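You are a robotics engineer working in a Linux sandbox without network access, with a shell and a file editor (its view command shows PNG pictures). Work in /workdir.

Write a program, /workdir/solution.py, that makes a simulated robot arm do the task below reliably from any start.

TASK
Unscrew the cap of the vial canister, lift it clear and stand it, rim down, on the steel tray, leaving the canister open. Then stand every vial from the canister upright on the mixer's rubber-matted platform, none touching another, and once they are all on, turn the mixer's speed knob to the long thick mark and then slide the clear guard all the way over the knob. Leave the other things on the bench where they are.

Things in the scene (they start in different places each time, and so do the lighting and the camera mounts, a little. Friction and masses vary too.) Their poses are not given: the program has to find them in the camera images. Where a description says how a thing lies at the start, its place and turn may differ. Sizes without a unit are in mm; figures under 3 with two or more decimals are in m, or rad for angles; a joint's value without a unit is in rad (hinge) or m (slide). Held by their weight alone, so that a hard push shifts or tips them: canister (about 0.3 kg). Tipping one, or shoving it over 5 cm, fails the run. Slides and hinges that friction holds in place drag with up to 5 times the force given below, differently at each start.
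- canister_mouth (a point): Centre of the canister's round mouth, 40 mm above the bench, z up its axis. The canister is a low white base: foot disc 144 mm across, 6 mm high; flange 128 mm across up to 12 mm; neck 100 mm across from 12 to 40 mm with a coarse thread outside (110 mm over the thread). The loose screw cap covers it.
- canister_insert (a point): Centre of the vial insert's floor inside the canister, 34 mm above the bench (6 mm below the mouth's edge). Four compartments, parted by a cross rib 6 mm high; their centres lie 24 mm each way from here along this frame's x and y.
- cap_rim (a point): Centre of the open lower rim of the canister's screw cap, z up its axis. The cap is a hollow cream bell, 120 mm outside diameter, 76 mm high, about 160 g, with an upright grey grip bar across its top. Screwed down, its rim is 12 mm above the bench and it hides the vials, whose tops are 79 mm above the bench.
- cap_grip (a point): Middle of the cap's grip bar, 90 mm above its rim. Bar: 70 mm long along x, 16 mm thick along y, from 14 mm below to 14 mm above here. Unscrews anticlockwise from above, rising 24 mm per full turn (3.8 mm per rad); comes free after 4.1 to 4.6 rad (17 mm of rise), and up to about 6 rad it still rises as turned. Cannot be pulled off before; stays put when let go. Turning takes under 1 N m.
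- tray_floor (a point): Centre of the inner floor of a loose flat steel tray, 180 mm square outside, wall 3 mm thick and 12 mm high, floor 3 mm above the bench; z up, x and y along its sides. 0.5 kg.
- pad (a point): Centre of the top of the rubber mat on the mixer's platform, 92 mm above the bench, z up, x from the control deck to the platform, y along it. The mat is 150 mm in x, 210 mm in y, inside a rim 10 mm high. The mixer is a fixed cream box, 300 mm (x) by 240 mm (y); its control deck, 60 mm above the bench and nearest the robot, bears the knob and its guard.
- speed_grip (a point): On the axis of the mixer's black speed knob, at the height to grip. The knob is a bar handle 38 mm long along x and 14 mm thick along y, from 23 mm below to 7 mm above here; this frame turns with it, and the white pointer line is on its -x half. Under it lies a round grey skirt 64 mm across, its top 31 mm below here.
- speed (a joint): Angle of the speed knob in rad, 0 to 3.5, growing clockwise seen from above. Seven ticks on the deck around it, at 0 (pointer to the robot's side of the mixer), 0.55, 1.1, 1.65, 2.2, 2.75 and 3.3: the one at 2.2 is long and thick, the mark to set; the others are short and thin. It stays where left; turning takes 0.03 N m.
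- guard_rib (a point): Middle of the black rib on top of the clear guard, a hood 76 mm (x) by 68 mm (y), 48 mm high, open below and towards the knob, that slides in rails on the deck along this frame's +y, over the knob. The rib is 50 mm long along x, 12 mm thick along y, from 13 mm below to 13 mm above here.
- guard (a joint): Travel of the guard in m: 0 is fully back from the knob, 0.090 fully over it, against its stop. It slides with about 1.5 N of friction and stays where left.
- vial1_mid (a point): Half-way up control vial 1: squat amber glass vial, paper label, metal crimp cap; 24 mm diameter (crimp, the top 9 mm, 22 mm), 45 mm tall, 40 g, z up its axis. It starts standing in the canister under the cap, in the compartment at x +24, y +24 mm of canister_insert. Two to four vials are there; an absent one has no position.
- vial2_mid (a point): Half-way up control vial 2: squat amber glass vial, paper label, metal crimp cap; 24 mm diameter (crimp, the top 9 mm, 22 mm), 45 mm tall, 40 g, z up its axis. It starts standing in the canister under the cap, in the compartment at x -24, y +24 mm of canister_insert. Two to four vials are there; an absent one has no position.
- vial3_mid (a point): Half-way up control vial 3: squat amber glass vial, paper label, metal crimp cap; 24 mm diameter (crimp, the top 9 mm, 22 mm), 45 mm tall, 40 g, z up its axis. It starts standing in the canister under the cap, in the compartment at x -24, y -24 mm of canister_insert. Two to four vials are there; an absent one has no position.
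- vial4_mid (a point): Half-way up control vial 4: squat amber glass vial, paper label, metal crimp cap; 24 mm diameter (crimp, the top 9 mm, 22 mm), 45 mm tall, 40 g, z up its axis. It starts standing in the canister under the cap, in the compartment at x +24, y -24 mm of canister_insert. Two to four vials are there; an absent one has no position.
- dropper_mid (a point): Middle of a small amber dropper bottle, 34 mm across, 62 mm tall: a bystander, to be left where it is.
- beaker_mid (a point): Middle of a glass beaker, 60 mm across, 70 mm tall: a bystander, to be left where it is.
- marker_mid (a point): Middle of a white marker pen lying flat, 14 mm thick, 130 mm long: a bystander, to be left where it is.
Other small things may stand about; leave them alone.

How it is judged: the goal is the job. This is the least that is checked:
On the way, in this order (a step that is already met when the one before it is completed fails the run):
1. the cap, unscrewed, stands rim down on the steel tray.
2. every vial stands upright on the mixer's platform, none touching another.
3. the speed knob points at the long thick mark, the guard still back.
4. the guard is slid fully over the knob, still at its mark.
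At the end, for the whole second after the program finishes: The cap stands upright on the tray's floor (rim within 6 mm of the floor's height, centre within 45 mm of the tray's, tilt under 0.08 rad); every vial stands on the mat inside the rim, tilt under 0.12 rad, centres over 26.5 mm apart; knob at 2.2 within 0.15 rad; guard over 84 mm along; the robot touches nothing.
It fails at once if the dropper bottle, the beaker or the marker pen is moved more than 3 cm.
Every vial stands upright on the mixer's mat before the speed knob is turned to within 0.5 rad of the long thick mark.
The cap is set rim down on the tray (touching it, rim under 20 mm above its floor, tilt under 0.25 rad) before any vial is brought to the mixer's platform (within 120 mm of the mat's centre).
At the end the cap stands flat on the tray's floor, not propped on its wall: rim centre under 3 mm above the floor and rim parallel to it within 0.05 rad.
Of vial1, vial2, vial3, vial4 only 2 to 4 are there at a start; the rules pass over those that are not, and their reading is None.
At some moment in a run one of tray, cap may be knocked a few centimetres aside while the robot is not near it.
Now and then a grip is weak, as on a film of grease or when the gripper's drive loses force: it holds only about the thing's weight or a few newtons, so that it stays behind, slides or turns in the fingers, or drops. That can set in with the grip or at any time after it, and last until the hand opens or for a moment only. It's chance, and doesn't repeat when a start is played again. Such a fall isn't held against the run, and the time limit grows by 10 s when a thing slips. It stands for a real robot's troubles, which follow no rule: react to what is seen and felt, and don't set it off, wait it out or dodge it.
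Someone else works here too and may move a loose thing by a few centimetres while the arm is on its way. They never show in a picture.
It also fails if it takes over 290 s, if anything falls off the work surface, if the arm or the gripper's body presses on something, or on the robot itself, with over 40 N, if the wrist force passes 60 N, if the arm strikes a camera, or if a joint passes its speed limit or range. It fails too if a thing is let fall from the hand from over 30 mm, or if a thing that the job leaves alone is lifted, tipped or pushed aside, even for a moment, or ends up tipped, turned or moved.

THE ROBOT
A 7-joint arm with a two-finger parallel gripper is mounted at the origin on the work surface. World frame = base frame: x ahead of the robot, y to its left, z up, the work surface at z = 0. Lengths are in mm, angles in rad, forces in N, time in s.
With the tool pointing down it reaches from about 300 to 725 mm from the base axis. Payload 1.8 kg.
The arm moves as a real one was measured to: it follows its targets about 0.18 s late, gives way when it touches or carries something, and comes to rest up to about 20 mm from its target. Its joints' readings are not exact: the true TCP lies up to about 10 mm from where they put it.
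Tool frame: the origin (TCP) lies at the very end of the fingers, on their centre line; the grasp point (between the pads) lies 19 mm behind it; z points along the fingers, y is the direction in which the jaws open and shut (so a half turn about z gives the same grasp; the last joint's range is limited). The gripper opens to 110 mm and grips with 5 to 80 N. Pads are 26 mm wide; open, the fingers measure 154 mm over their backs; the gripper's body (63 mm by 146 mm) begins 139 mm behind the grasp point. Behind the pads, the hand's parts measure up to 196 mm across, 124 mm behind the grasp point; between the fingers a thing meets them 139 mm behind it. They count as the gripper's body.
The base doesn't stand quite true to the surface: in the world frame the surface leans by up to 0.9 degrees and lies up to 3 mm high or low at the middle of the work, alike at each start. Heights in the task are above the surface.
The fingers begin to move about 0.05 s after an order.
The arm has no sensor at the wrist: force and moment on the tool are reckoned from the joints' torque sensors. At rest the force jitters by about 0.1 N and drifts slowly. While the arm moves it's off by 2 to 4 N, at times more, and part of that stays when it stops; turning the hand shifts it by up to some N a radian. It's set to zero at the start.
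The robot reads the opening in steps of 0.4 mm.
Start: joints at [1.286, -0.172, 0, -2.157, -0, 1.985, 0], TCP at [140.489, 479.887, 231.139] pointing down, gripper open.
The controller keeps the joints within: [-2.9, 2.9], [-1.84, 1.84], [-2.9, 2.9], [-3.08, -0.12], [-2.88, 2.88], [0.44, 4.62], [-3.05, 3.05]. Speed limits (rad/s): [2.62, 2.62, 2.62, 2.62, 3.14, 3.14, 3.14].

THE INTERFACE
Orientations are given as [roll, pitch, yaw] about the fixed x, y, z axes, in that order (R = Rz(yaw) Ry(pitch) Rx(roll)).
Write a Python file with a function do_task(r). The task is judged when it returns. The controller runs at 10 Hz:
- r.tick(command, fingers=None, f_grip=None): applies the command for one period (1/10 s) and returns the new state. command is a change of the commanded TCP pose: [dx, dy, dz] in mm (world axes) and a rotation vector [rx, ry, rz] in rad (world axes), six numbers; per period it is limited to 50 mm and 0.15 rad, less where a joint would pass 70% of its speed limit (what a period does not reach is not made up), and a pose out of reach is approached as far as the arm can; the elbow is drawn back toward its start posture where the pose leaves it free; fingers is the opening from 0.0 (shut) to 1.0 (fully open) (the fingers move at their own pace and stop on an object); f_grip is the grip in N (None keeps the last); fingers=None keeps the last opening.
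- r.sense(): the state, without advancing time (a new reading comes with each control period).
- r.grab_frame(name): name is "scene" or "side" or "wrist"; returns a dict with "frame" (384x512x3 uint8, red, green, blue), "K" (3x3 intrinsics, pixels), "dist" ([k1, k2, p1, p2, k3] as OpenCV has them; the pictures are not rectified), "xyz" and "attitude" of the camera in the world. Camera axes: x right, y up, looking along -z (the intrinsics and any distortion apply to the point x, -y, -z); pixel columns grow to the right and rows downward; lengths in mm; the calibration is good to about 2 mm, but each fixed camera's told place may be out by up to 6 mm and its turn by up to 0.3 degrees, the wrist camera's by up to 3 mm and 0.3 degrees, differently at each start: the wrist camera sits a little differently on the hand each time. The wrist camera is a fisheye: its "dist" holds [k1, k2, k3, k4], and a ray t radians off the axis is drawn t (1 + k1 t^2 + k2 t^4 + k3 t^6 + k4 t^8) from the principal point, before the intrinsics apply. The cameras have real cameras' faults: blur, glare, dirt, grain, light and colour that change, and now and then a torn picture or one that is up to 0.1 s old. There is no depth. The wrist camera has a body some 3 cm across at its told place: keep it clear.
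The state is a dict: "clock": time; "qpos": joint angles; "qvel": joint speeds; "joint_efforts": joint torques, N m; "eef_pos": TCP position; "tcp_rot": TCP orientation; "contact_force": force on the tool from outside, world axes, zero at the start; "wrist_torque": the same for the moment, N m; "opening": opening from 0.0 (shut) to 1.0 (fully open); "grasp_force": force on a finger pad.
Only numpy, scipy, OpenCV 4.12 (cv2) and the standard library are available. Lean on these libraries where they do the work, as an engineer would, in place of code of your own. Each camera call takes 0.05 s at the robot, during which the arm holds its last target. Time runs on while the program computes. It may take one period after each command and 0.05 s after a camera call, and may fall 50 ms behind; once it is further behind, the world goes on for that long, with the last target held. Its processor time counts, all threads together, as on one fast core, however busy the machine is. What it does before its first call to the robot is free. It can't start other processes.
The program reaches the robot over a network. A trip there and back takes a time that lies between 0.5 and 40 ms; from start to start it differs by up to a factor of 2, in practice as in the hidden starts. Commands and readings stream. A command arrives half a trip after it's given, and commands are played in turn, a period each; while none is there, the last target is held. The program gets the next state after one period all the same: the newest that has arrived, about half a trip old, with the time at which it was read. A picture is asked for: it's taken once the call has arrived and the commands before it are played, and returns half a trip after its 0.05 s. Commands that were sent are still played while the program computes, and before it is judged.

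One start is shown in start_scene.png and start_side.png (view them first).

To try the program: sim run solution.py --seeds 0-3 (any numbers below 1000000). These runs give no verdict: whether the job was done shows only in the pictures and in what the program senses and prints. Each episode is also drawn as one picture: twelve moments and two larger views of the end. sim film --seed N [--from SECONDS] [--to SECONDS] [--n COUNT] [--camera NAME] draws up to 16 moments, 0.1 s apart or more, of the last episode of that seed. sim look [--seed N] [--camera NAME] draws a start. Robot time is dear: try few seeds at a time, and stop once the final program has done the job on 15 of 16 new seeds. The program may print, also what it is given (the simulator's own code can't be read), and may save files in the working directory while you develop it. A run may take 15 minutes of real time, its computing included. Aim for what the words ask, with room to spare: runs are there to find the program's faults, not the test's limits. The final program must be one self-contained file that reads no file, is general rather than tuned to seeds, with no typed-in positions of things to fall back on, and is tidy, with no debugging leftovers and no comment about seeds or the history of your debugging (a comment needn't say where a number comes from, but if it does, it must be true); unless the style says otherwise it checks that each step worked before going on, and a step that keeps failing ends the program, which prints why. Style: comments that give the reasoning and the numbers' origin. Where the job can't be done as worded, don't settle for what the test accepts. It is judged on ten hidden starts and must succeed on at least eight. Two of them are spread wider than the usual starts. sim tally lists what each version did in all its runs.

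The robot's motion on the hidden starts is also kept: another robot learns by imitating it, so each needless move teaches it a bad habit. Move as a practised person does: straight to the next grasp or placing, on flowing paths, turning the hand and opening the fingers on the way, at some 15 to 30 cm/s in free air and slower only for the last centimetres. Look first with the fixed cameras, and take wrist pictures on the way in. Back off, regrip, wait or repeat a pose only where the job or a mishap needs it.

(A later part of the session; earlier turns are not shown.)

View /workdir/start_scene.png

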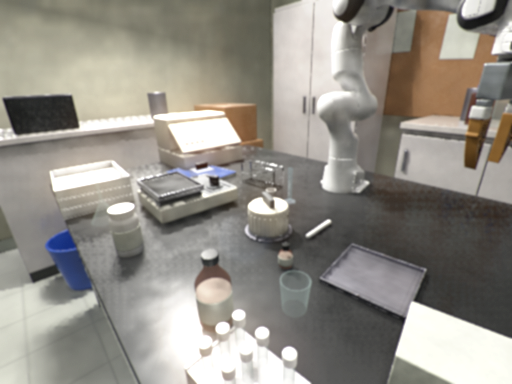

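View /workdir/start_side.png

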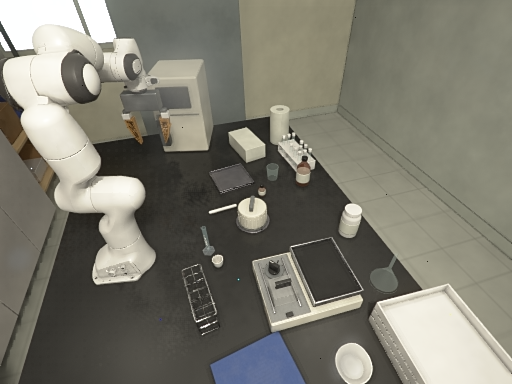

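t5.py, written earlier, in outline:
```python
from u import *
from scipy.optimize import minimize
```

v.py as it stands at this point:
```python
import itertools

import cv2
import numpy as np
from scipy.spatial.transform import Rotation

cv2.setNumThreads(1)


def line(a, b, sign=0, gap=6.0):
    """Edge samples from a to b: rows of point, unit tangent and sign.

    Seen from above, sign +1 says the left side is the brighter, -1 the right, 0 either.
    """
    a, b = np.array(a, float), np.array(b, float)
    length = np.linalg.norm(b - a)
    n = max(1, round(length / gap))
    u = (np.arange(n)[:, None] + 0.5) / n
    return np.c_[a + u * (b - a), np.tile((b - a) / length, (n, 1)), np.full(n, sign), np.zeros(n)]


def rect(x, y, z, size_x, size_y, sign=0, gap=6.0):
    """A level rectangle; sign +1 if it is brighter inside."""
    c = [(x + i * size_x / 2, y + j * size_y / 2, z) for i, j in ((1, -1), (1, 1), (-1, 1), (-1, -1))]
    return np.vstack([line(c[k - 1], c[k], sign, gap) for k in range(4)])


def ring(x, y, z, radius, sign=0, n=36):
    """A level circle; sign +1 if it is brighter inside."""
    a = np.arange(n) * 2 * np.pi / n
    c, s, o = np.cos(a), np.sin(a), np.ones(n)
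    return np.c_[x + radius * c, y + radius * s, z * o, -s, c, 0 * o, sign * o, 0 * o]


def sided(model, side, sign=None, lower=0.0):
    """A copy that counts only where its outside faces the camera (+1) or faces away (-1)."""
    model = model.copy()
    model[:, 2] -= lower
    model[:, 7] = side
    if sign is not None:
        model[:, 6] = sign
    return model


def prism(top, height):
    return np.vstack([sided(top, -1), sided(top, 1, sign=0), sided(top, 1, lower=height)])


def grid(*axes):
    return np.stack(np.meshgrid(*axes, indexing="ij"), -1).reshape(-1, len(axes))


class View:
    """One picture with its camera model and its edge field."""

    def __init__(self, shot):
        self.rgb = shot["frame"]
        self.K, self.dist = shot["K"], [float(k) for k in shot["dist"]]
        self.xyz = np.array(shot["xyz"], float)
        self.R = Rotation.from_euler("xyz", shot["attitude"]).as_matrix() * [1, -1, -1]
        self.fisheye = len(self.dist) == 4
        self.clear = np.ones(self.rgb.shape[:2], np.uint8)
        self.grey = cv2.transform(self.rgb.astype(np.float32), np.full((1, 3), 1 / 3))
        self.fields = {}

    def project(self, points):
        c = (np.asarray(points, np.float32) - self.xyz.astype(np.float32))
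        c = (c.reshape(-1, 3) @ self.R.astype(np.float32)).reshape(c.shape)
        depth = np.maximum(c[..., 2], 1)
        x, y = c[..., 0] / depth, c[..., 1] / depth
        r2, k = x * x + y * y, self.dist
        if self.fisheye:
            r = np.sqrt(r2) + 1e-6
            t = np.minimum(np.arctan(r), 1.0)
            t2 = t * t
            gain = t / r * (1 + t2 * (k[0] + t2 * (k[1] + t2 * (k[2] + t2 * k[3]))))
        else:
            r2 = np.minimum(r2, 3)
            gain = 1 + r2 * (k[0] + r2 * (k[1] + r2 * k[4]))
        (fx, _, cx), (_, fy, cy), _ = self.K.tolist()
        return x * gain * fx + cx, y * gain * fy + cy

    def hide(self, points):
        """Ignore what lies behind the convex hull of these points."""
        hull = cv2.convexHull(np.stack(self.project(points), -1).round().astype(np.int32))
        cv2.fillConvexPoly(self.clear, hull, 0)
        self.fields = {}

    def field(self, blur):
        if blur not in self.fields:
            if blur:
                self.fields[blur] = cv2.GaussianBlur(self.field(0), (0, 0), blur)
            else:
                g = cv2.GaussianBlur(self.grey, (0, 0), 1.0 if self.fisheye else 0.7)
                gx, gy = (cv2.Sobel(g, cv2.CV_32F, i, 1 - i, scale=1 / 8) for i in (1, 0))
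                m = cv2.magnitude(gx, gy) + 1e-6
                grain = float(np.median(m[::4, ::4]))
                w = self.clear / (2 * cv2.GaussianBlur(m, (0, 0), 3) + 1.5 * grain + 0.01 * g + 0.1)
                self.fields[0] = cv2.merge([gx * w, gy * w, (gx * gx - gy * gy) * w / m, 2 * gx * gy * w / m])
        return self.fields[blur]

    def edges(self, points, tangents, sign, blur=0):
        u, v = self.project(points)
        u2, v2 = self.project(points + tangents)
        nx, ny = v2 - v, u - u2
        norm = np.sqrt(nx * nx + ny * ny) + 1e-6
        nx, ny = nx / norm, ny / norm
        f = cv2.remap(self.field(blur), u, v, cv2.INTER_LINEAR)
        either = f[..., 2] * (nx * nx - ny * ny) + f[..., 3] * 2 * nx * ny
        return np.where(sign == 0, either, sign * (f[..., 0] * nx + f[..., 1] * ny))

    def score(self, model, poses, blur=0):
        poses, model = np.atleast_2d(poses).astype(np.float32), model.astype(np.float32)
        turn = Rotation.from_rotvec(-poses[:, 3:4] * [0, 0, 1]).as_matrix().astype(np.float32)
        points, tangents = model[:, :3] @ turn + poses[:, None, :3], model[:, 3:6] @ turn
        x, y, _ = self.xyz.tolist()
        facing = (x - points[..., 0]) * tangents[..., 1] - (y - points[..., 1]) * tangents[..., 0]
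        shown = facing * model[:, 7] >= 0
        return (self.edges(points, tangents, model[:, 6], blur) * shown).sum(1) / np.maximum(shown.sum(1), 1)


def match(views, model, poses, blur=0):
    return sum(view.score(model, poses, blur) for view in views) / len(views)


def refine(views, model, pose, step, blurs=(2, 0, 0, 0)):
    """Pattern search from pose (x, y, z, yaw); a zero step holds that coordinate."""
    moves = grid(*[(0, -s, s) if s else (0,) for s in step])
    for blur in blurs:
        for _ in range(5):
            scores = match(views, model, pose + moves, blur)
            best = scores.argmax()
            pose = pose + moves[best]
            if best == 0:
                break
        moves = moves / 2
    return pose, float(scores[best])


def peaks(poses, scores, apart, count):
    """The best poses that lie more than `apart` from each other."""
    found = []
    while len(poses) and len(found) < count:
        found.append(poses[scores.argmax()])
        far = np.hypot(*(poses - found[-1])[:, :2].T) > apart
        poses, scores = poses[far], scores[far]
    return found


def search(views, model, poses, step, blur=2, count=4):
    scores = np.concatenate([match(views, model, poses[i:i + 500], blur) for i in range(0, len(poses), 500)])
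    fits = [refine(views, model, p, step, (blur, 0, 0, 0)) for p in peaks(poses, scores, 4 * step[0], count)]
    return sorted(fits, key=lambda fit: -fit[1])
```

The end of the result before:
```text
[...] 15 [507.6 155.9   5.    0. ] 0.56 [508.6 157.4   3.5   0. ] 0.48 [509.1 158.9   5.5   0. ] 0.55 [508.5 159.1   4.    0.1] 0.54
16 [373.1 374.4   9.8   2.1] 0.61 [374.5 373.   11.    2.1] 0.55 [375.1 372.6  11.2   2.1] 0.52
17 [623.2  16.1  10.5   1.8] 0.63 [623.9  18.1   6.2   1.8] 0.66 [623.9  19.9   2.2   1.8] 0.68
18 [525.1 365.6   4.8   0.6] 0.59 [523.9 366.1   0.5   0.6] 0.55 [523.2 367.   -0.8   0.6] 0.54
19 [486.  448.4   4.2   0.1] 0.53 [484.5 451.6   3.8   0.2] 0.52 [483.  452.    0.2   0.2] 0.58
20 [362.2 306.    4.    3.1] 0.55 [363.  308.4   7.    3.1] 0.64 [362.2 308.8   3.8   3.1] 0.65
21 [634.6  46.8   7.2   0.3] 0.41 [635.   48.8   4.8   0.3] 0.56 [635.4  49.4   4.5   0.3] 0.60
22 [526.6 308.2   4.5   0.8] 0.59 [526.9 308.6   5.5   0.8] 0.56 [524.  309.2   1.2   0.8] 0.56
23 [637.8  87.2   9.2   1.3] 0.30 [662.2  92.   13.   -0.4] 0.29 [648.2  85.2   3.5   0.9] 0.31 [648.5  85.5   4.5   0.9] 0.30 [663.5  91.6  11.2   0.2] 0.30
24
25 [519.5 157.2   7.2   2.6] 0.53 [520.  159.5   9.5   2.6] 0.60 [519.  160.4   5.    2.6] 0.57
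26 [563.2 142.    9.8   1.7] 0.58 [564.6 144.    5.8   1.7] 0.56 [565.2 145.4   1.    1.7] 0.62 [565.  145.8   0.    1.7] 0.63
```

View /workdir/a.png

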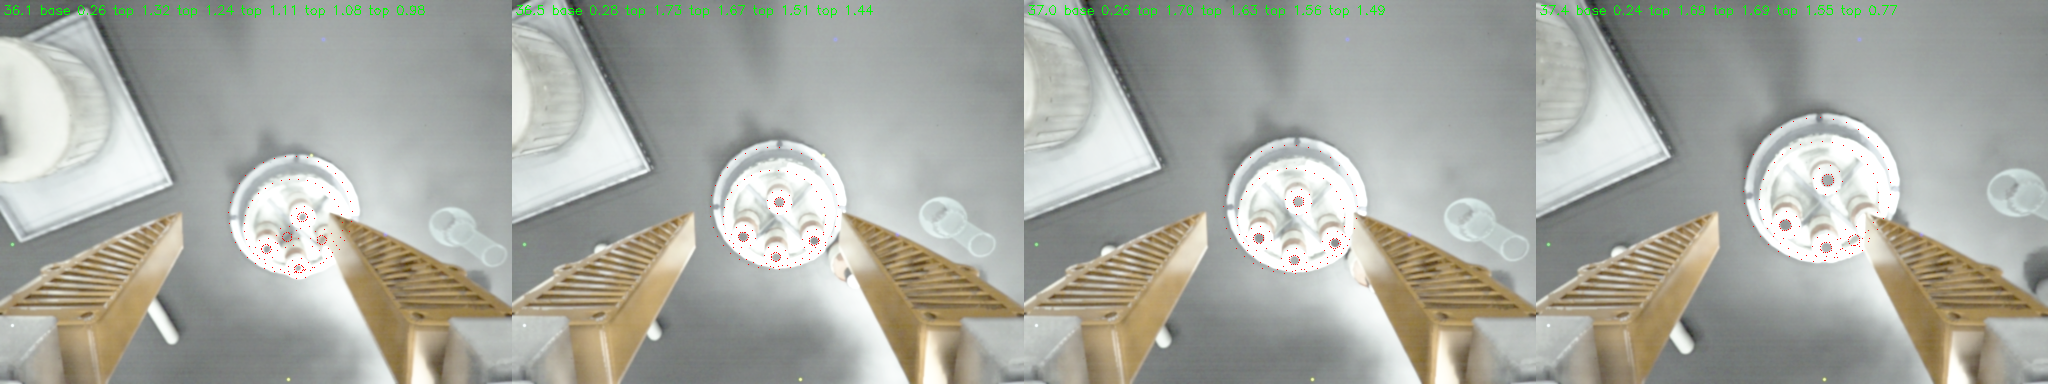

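```bash
cd /workdir; sed -i 's/0.01 \* g + 0.1/0.004 * g + 0.1/' v.py; cat > t7.py <<'E'
from t5 import *
import time
FOOT=sided(ring(0,0,4,72,1,64),1);FOOT0=sided(ring(0,0,4,72,0,64),1)
TOP=CAP[:64]
for s in range(0,27):
    F=run(s)[1];V=[View(F[1]),View(F[2])];xs,ys=np.arange(200,790,12),np.arange(-300,620,12)
    c=search(V,SHUT_CANISTER,grid(xs,ys,0,0),(4,4,4,0))[0][0]
    A=np.arange(40)*np.pi/40;votes=match(V,BAR,grid(*c[:3],A));c[3]=A[votes.argmax()];o='%d %s'%(s,c.round(1))
    sp=grid(np.arange(400,800,8),np.arange(-500,100,8),0,np.arange(-.6,.61,.1));t=time.time()
    m=search(V[:1],MIXER,sp,(4,4,0,.04),blur=1,count=8);o+=' mix %.2f n%d %.2fs|'%(m[0][1],sum(apart(x[0],m[0][0])<9 for x in m),time.time()-t)
    for v,p,sc,st in list(views(s,'cap'))[:4]:
        M=np.vstack([TOP,FOOT0])
        p=search([v],M[::2],around(c,54,4),(2,2,4,0),blur=2,count=3)[0][0]
        votes=votes+v.score(BAR,grid(*p[:3],A),1);p[3]=A[votes.argmax()]
        p,sc=refine([v],np.vstack([M,BAR]),p,(1.5,1.5,3,.03),(0,0,0));o+=' %s %.2f'%(p.round(1),sc)
    print(o)
E
python3 t7.py
cat > t8.py <<'E'
from t5 import *
import time
# samples along a lying vial: x from foot (-22.5) to crimp
def bands():
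    rows=[]
    for xs,val in(((-20.5,-18.5),-1),((-12,-8,-4,0),1),((5.5,8,10.5),-1),((16.5,19.5),1)):
        rows+=[(x,y,np.sqrt(144-y*y),val) for x in xs for y in(-7,0,7)]
    return np.array(rows,np.float32)
B=bands()
def likeness(v,poses):
    turn=Rotation.from_rotvec(-poses[:,3:4]*[0,0,1]).as_matrix().astype(np.float32)
    u,w=v.project(B[:,:3]@turn+poses[:,None,:3].astype(np.float32))
    c=cv2.remap(v.soft,u,w,1);t=B[:,3]-B[:,3].mean();t/=t.std()
    pale=np.log(c[...,2]+c[...,1]+8);red=np.log(c[...,0]+6)-np.log((c[...,1]+c[...,2])/2+6)
    return (pale@t/(pale.std(1)+.03)-red@t/(red.std(1)+.02))/len(t)/2*cv2.remap(v.clear,u,w,0).min(1)
L=[]
for s,z in((3,40),(4,40),(5,0),(6,0),(7,0),(8,0),(9,0),(10,92),(11,40),(12,0),(14,0),(20,0)):
  for i in(-11,-8):
    f=run('d%d'%s)[1][i];v=View(f);st=f['s'];R=Ro.from_euler('xyz',st['tcp_rot']).as_matrix()*[1,-1,-1];t=time.time()
    for sg in(1,-1): v.hide(np.array([(x,sg*(55*st['opening']+y),z) for x in(-16,17) for y,z in((-2,-2),(3,-2),(-2,110),(48,110))])@R.T+st['eef_pos'])
    v.soft=cv2.GaussianBlur(v.rgb.astype(np.float32),(0,0),.8)
    g=around(np.r_[st['eef_pos'][:2],z+5+12,0],300,3).reshape(201,201,4);u,w=v.project(g[...,:3]+[0,0,11]);c=cv2.remap(v.soft,u,w,1)
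    red=np.log(c[...,0]+6)-np.log((c[...,1]+c[...,2])/2+6);red=(cv2.blur(red,(3,3))-cv2.blur(red,(11,11)))*cv2.erode(cv2.remap(v.clear,u,w,0),np.ones((3,3)))
    sp=g.reshape(-1,4)[np.argsort(-red.ravel())[:600]];a=np.arange(24)*np.pi/12
    P=(sp[:,None]+np.c_[-8*np.cos(a),-8*np.sin(a),0*a,a]).reshape(-1,4);sc=likeness(v,P);o=[]
    for p in peaks(P,sc,25,3):
        Q=around(p,4,1,np.arange(-.3,.31,.05));q=likeness(v,Q);k=q>q.max()-.03;o.append((Q[k].mean(0),q.max()))
    print(s,i,'%.2f'%(time.time()-t),*['%s %.2f'%x for x in o]);im=gam(v.rgb)
    for p,q in o:
        if q>.5:draw(im,v,np.vstack([rect(0,0,0,45,24,0,1),line((22,0,0),(40,0,0),0,1)]),p,(0,255,0) if q>.7 else (255,0,0))
    L.append(im[40:340])
save('a.png',tile(L,4))
E
python3 t8.py
```

View /workdir/a.png

```text
0 [522.5 195.    2.5   0.4] mix 0.94 n2 0.43s| [535.5 194.6   7.8   0.2] 0.57 [536.1 196.6   9.2   0.2] 0.58 [535.8 196.9   7.    0.3] 0.58 [535.5 197.    5.5   0.3] 0.61
1 [365.  364.   -6.    0.1] mix 0.89 n1 0.46s| [373.4 367.2   8.   -0. ] 0.67 [373.  367.8   5.   -0. ] 0.68 [372.9 368.5   3.8  -0. ] 0.60
2 [485.   89.5  -0.5   0.6] mix 0.90 n2 0.45s| [488.8  78.    4.8   0.6] 0.52 [489.4  78.9   5.2   0.5] 0.59 [489.6  79.4   4.    0.5] 0.61
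3 [450.5 444.5  -6.5   1. ] mix 0.95 n2 0.41s| [461.4 445.9   2.5   0.8] 0.65 [460.6 447.5   5.    0.8] 0.55 [458.8 447.9   4.    0.8] 0.56 [458.6 447.9   4.    0.8] 0.59
4 [613.5  -4.    1.    0.5] mix 0.93 n2 0.42s| [627.4  -9.4   5.2   0.4] 0.46 [626.9  -6.5   5.8   0.5] 0.60 [626.8  -6.4   5.5   0.5] 0.54 [626.6  -5.9   4.8   0.5] 0.57
5 [454.5 299.    0.5   2.4] mix 1.04 n2 0.52s| [465.  299.5  12.    1.9] 0.84 [465.6 301.2   5.5   1.9] 0.67 [465.5 301.5   3.5   1.9] 0.66 [464.9 301.9   2.2   1.9] 0.66
6 [603.  184.    1.5   2.5] mix 0.99 n1 0.41s| [609.1 180.2  14.    2.4] 0.61 [610.  180.6   5.8   2.5] 0.54 [609.8 181.2   3.    2.4] 0.53
7 [541.5 287.   -1.5   1.3] mix 0.96 n2 0.40s| [557.1 284.2   1.2   1.3] 0.50 [556.8 286.    2.    1.3] 0.48 [554.5 286.4   2.5   1.3] 0.56
8 [526.5 209.5  -5.5   2. ] mix 1.03 n2 0.40s| [536.6 209.8   9.8   1.9] 0.50 [536.4 211.2   4.8   2.2] 0.50 [537.5 212.4   4.5   2. ] 0.62 [537.1 212.6   3.8   2. ] 0.56
9 [414.5 253.   -1.5   1.3] mix 1.01 n1 0.40s| [428.8 249.8   4.5   1.2] 0.55 [428.5 250.1   5.2   1.2] 0.52 [428.8 251.    2.8   1.2] 0.52 [428.8 251.2   3.    1.2] 0.52
10 [628.   22.    1.5   0.8] mix 0.96 n1 0.40s| [637.5   9.2   7.8   0.7] 0.53 [637.5  10.5   8.    0.7] 0.57 [637.4  11.    6.2   0.7] 0.57
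11 [463.  123.5   3.    0.7] mix 0.99 n1 0.40s| [470.2 122.1   7.5   0.6] 0.55 [471.5 123.1   6.    0.6] 0.61 [471.9 123.1   6.    0.6] 0.63 [471.9 123.5   5.2   0.6] 0.62
12 [382.  423.   -7.    1.3] mix 0.95 n2 0.40s| [395.4 423.9   5.    1.4] 0.45 [394.6 425.2   5.2   1.4] 0.54 [393.  426.2   4.2   1.4] 0.56 [392.9 426.    4.    1.5] 0.61
13 [339.  318.   -1.    1.6] mix 0.93 n1 0.40s| [351.1 317.    4.2   1.7] 0.60 [351.4 317.8   1.5   1.7] 0.58 [350.9 318.4   1.    1.7] 0.54
14 [485.  254.   -4.5   2.2] mix 0.80 n2 0.40s| [495.8 251.6  14.5   1.7] 0.56 [499.  254.1   5.5   1.6] 0.39 [498.8 253.9   5.8   1.6] 0.45 [497.  253.9   5.2   1.8] 0.49
15 [498.5 160.5  -2.5   0.1] mix 0.95 n2 0.46s| [507.6 155.9   5.    0. ] 0.59 [514.6 159.9  19.5   0. ] 0.53 [509.4 158.9   6.    0. ] 0.58 [508.6 159.    3.8   0.1] 0.59
16 [365.5 376.5  -7.5   2. ] mix 1.04 n2 0.42s| [373.  374.4  10.2   2.1] 0.64 [374.2 373.2  10.5   2.1] 0.58 [379.2 362.   -4.8   2. ] 0.34
17 [615.5  27.5  -4.    1.7] mix 0.85 n2 0.41s| [623.4  16.1   9.8   1.8] 0.65 [623.8  18.4   6.2   1.8] 0.68 [623.9  20.2   1.5   1.8] 0.66
18 [516.  376.5  -3.    0.5] mix 0.91 n1 0.46s| [525.6 364.9   2.5   0.6] 0.63 [523.6 366.1   0.5   0.6] 0.58 [523.9 367.2   0.2   0.6] 0.56
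19 [473.5 451.5  -2.    0.3] mix 0.99 n2 0.43s| [486.  448.5   4.5   0.3] 0.54 [484.6 451.8   4.5   0.2] 0.54 [484.4 452.4   3.5   0.2] 0.60
20 [352.5 301.   -2.    3.1] mix 0.85 n2 0.41s| [362.  305.8   3.2  -0. ] 0.59 [362.9 308.4   6.2   3.1] 0.65 [362.4 308.6   4.2   3.1] 0.66
21 [621.5  47.    0.    0.5] mix 0.83 n2 0.46s| [635.   46.6   6.    0.3] 0.44 [634.5  48.4   5.5   0.3] 0.58 [634.9  49.2   5.2   0.3] 0.62
22 [513.5 312.5  -1.5   0.8] mix 0.98 n1 0.51s| [526.8 307.4   2.8   0.8] 0.63 [527.  308.5   4.8   0.8] 0.57 [524.  309.4   1.5   0.8] 0.58
23 [648.   97.   -3.5   0.5] mix 0.83 n1 0.49s| [663.1  91.4   9.5   0.3] 0.33 [663.5  92.2  10.5   0.1] 0.35 [664.   92.9   9.2   0.1] 0.35 [664.1  92.5   9.2   0.1] 0.36
24 [402.  286.   -4.5   0.4] mix 0.71 n1 0.51s|
25 [512.5 165.5   2.    2.6] mix 1.01 n1 0.49s| [519.5 157.2   7.2   2.6] 0.54 [520.  159.5   9.8   2.6] 0.62 [520.  159.6   7.2   2.6] 0.59
26 [557.  150.5  -4.5   1.6] mix 0.92 n2 0.48s| [563.4 142.1   9.5   1.7] 0.61 [564.9 143.6   6.2   1.7] 0.59 [565.4 144.5   3.    1.7] 0.66 [564.8 145.1   2.    1.7] 0.67
3 -11 0.14 [463.74 421.35  57.     1.67] 0.59 [663.01 270.91  57.     5.99] 0.55 [672.56 297.35  57.     1.86] 0.49
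3 -8 0.08 [472.48 425.34  57.     1.75] 0.62 [480.59 396.44  57.     1.96] 0.58 [169.57 355.51  57.     4.83] 0.56
4 -11 0.08 [590.22  17.84  57.     2.07] 0.85 [ 427.2  -245.79   57.     -0.11] 0.54 [601.03  -8.44  57.     1.91] 0.51
4 -8 0.09 [641.81 -66.5   57.     1.91] 0.58 [599.66   4.    57.     5.49] 0.56 [ 560.1  -205.39   57.      2.98] 0.47
5 -11 0.09 [425.85 120.51  17.     3.25] 0.69 [530.49  30.9   17.     1.25] 0.43 [400.4  121.52  17.     2.58] 0.42
5 -8 0.15 [ 368.24 -307.13   17.     -0.17] 0.60 [ 440.07 -357.47   17.      6.15] 0.54 [617.56  70.72  17.     2.93] 0.49
6 -11 0.18 [592.94  35.88  17.     1.54] 0.86 [842.32 134.03  17.     0.75] 0.53 [831.96 158.71  17.     0.09] 0.49
6 -8 0.12 [594.91   3.86  17.     1.55] 0.52 [ 513.5  -388.06   17.      2.62] 0.41 [449.81  38.38  17.     5.22] 0.41
7 -11 0.22 [563.16 120.66  17.     1.63] 0.91 [562.66  91.71  17.     1.51] 0.54 [352.89 350.6   17.     4.25] 0.42
7 -8 0.14 [565.23 116.81  17.     1.6 ] 0.87 [357.77 191.2   17.     4.28] 0.44 [565.23  84.07  17.     1.52] 0.35
8 -11 0.09 [473.98 113.25  17.     2.61] 0.39 [515.5   65.7   17.     2.45] 0.34 [ 390.23 -208.39   17.      6.12] 0.33
8 -8 0.09 [467.12 -94.55  17.     0.84] 0.91 [ 451.8  -118.19   17.      0.98] 0.49 [ 438.84 -458.07   17.      3.22] 0.36
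9 -11 0.09 [ 600.99 -127.81   17.      5.69] 0.86 [ 578.86 -110.63   17.      5.6 ] 0.47 [350.35 146.35  17.     4.2 ] 0.33
9 -8 0.09 [ 602.36 -131.     17.      5.68] 0.84 [ 578.96 -116.67   17.      5.8 ] 0.50 [ 568.79 -366.37   17.      3.94] 0.42
10 -11 0.08 [ 496.18 -419.97  109.      3.24] 0.50 [ 362.58 -232.38  109.      0.78] 0.50 [ 468.74 -388.03  109.      4.66] 0.48
10 -8 0.09 [ 615.93 -148.72  109.      3.83] 0.55 [ 516.18 -611.36  109.      3.23] 0.49 [ 512.92 -581.27  109.      3.24] 0.49
11 -11 0.10 [375.73  78.41  57.     4.6 ] 0.80 [379.84 105.21  57.     4.52] 0.48 [159.02 342.91  57.     4.6 ] 0.47
11 -8 0.09 [381.11  72.8   57.     4.54] 0.66 [390.78 108.62  57.     1.17] 0.56 [372.47 239.77  57.     5.26] 0.53
12 -11 0.09 [446.93 301.05  17.     1.95] 0.65 [426.19 292.64  17.     2.04] 0.54 [346.98 275.87  17.     5.36] 0.52
12 -8 0.08 [428.74 284.46  17.     1.92] 0.58 [442.09 411.93  17.     2.21] 0.56 [449.92 294.05  17.     1.95] 0.58
14 -11 0.08 [630.07 299.74  17.     1.69] 0.51 [234.85 396.32  17.     0.92] 0.43 [331.48 352.34  17.     5.68] 0.39
14 -8 0.09 [521.67 284.54  17.     2.19] 0.53 [649.5  257.07  17.     1.99] 0.49 [541.16 237.79  17.     2.22] 0.50
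20 -11 0.09 [306.45 368.65  17.     5.51] 0.53 [444.31 338.54  17.     3.3 ] 0.52 [334.24 387.24  17.     5.14] 0.52
20 -8 0.09 [459.67  95.42  17.     5.31] 0.61 [294.24 263.15  17.     0.39] 0.54 [455.04 192.95  17.     1.93] 0.52
```

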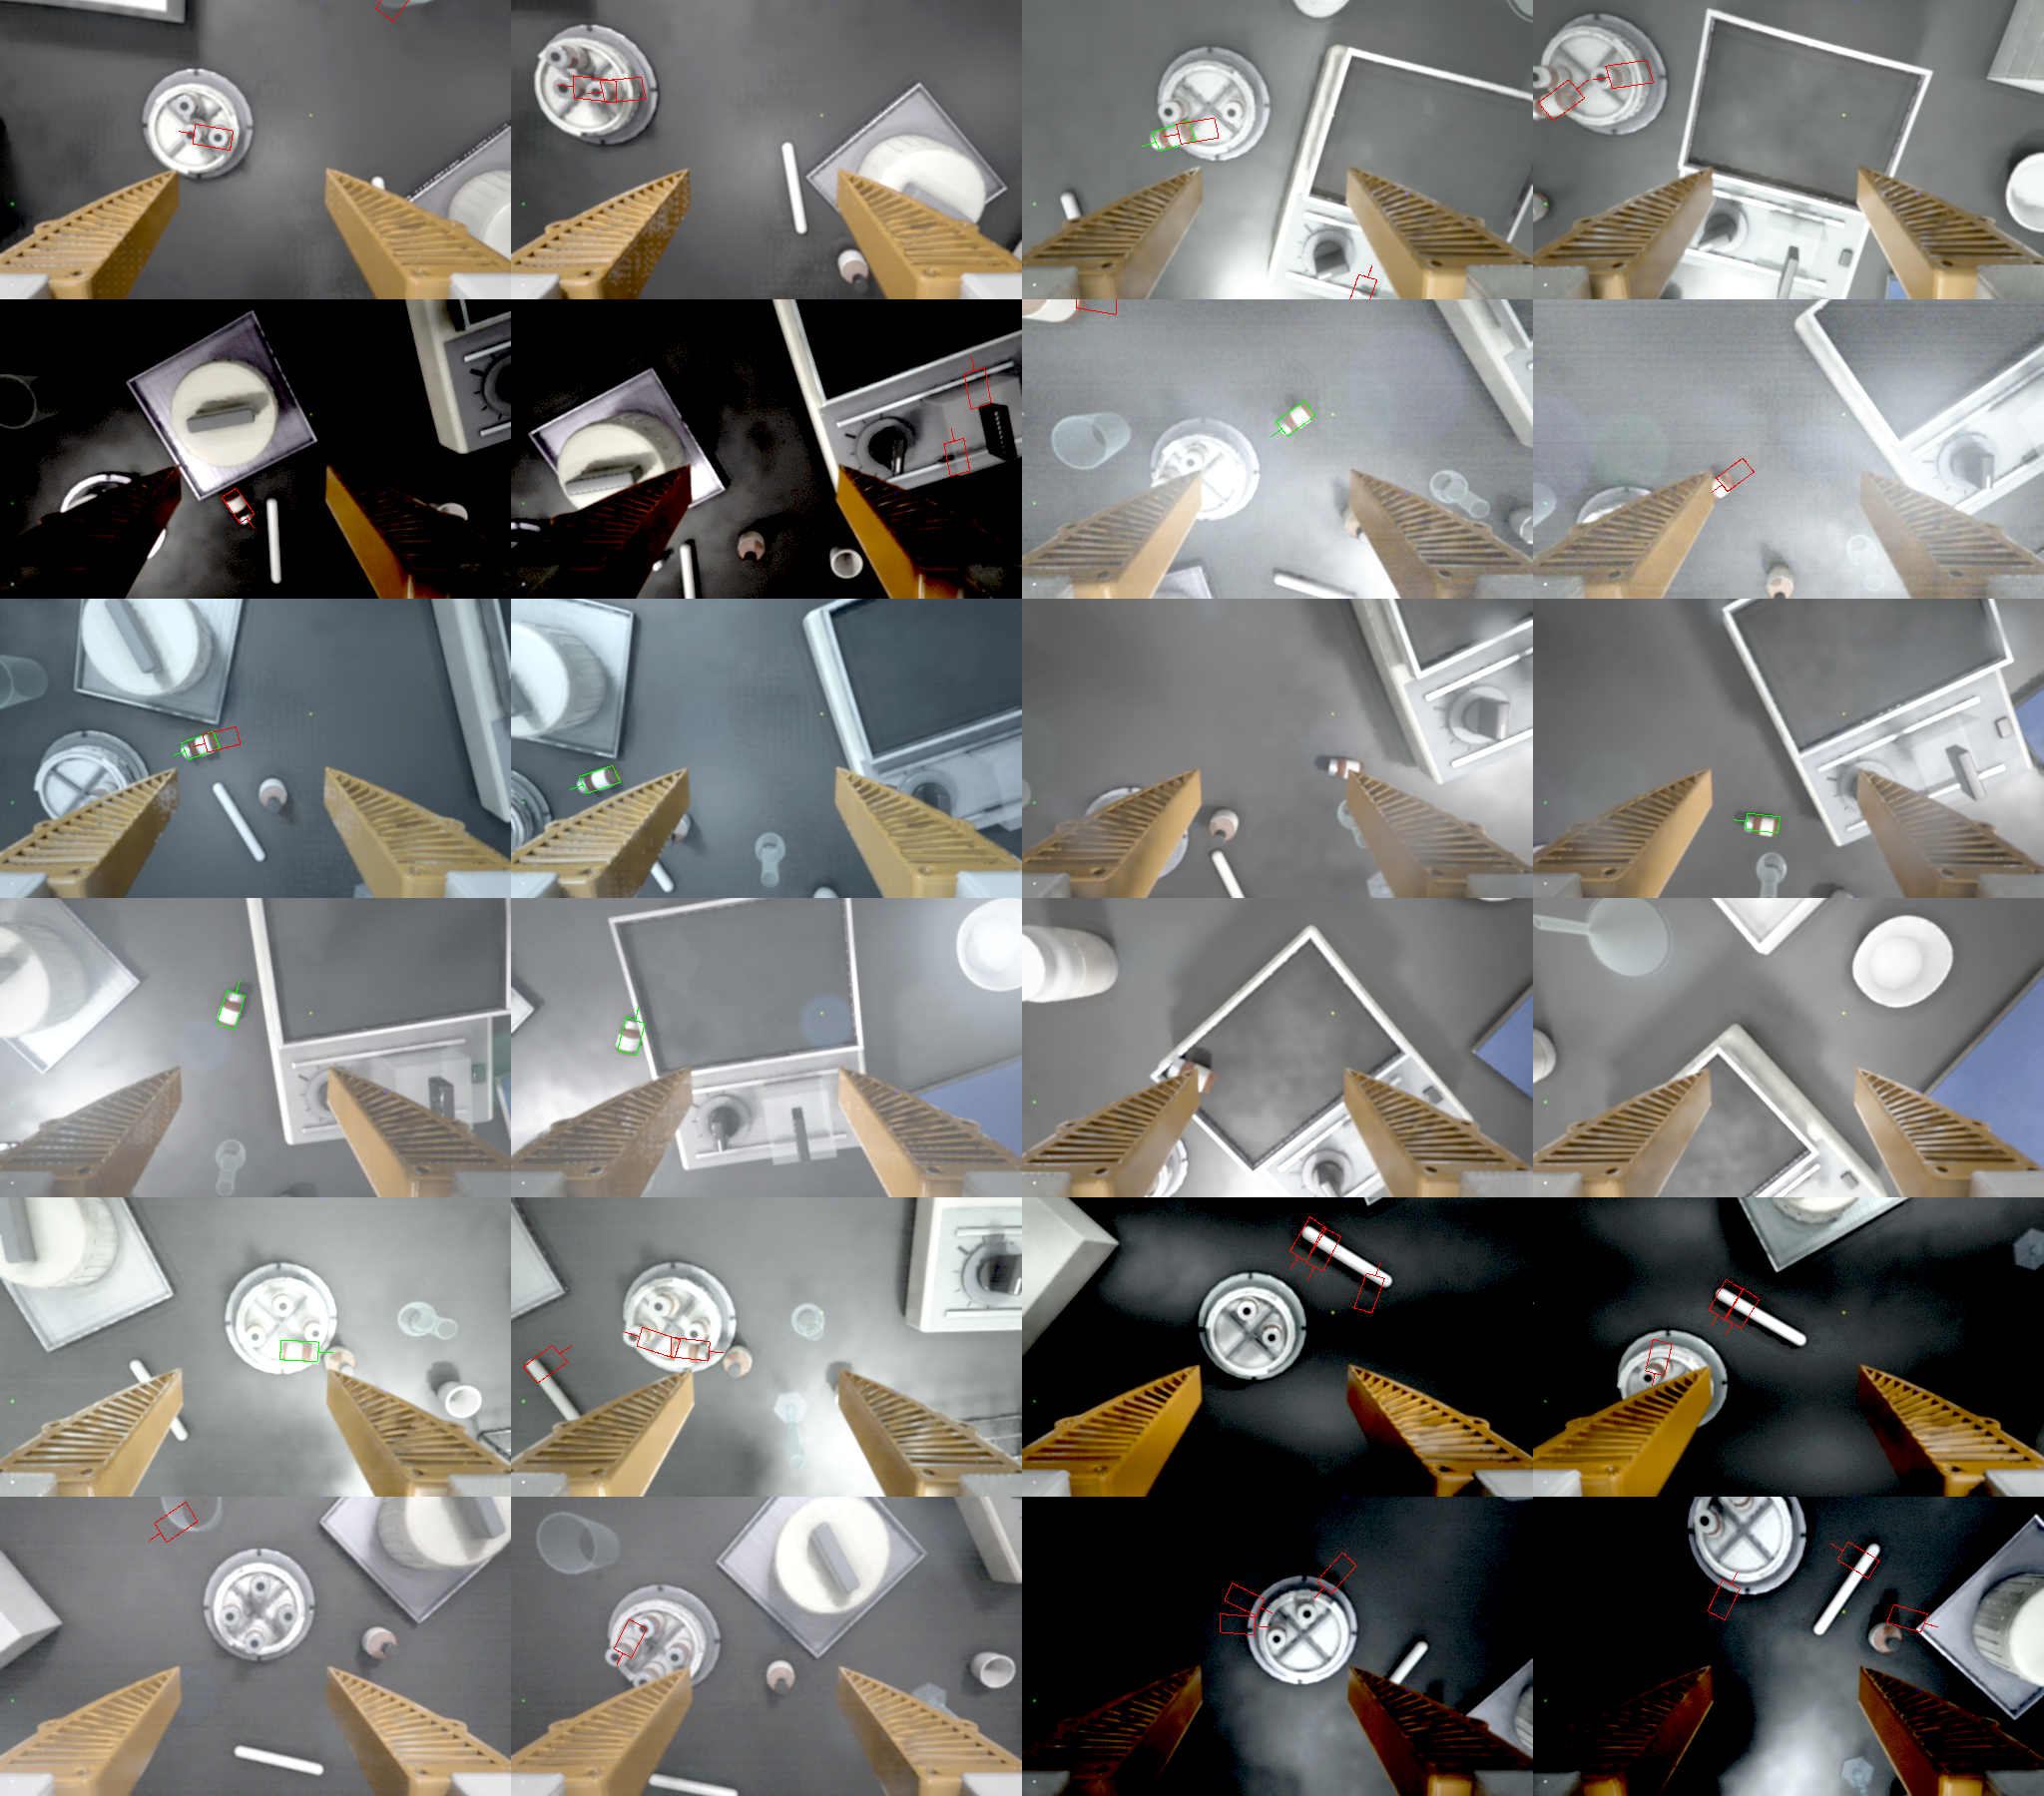

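```bash
cd /workdir; python3 - <<'E'
from t5 import *
CF=np.vstack([ring(0,0,87,59,1,28),sided(ring(0,0,13,60,0,24),1)]);L=[]
for s in (0,1,2,6,8,10,11,12,13,15,16,17,18,19,21,22,25,26):
    log,F,fits=run(s);V=[View(F[-2]),View(F[-1])];t=[f[4] for f in fits if f[0]=='tray'][-1]-[0,0,5,0]
    t,a=search(V,TRAY,around(t,84,6,np.arange(-.6,.61,.15)),(3,3,3,.04))[0]
    c,b=search(V,CF,around(t-[0,0,9,0],90,6),(3,3,3,0))[0]
    k=[(round(f[5],2)) for f in fits if f[0]=='knob'];m=[f[4] for f in fits if f[0]=='mixer']
    y=[l[3]['tcp_rot'][2] for l in log if l[2]==20 and l[1]==0 and l[3]['opening']<.14]
    print(s,to_local(t,c),'dz %.1f  %.2f %.2f'%(c[2]-t[2]+9,a,b),np.array(k),[round(float(x[3]-y[-1]),3) for x in m[-7::2]] if k else '')
    u,v=V[1].project(t[None,:3]);L.append(cv2.resize(cv2.getRectSubPix(gam(V[1].rgb),(130,100),(float(u[0]),float(v[0])-15)),None,fx=2.5,fy=2.5,interpolation=2))
save('a.png',tile(L,6))
E
```

View /workdir/a.png

```text
0 [  0.86 -15.84] dz 2.6  0.53 0.76 [0.41 0.46 0.5  0.02 0.5  0.2 ] [2.168, 2.174, 2.177, 2.174]
1 [21.25 26.69] dz 0.0  0.60 0.80 [0.16 0.43 0.48 0.15 0.5  0.21] [2.166, 2.175, 2.178, 2.175]
2 [ 6.32 25.05] dz 0.4  0.47 0.61 [0.45 0.52 0.51 0.04 0.42 0.23] [2.168, 2.177, 2.177, 2.177]
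6 [-12.81  -0.26] dz 2.6  0.52 0.83 [] 
8 [26.45 -8.18] dz 5.6  0.60 0.62 [] 
10 [-3.73  9.88] dz 4.5  0.37 0.34 [] 
11 [32.45 -6.56] dz 4.5  0.41 0.42 [] 
12 [-0.27 -1.16] dz 5.2  0.52 0.53 [] 
13 [1.65 1.75] dz 0.0  0.56 0.47 [0.09 0.49 0.48 0.51 0.02 0.43 0.27] [2.17, 2.171, 2.173, 2.17]
15 [ 24.87 -26.31] dz 3.8  0.48 0.62 [0.44 0.49 0.5  0.03 0.42 0.26] [2.168, 2.166, 2.168, 2.168]
16 [ 5.22 -5.91] dz 0.8  0.33 0.82 [0.37 0.45 0.46 0.02 0.45 0.24] [2.167, 2.169, 2.167, 2.169]
17 [-27.49  25.51] dz 1.9  0.47 0.75 [0.03 0.45 0.5  0.47 0.02 0.44 0.28] [2.167, 2.172, 2.17, 2.17]
18 [ 9.35 -4.8 ] dz 5.6  0.50 0.41 [0.29 0.43 0.43 0.03 0.4  0.33] [2.165, 2.172, 2.168, 2.171]
19 [-29.01   7.65] dz 0.0  0.45 0.76 [0.54 0.52 0.45 0.03 0.37 0.3 ] [2.168, 2.18, 2.175, 2.171]
21 [0.24 6.18] dz 0.4  0.49 0.72 [0.   0.41 0.43 0.41 0.03 0.44 0.31] [2.168, 2.171, 2.168, 2.172]
22 [19.04 -7.49] dz 7.9  0.51 0.39 [0.42 0.46 0.45 0.02 0.42 0.29] [2.167, 2.176, 2.17, 2.176]
25 [3.21 0.96] dz 2.6  0.61 0.71 [0.41 0.49 0.5  0.05 0.47 0.32] [2.166, 2.17, 2.166, 2.169]
26 [  2.76 -12.92] dz 0.4  0.58 0.65 [0.2  0.33 0.39 0.03 0.47 0.31] [2.167, 2.179, 2.178, 2.178]
```

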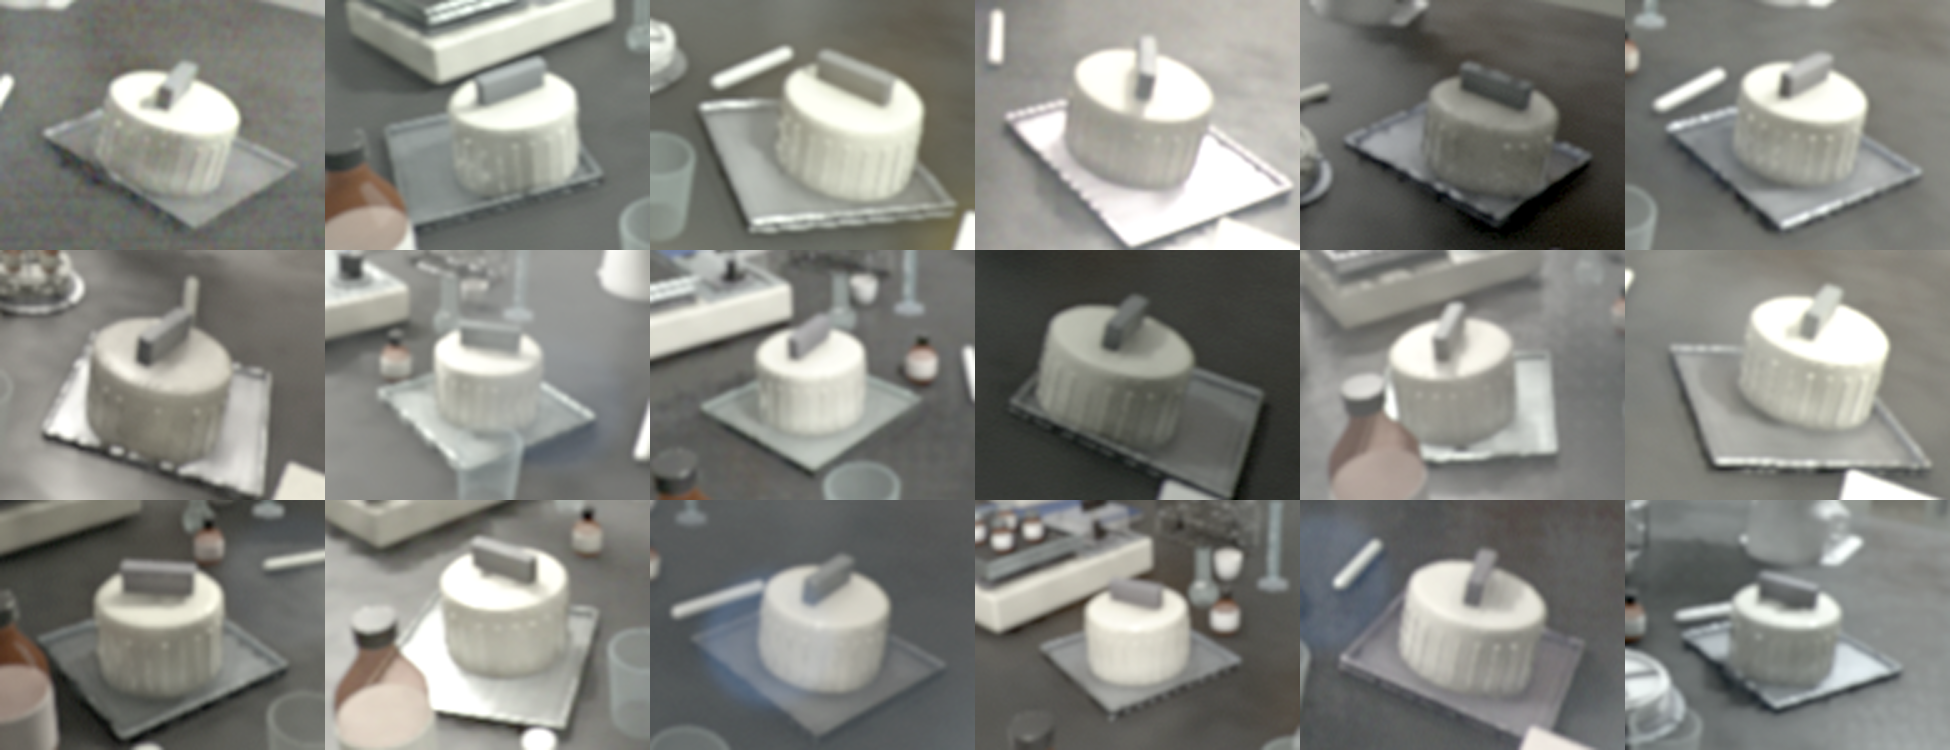

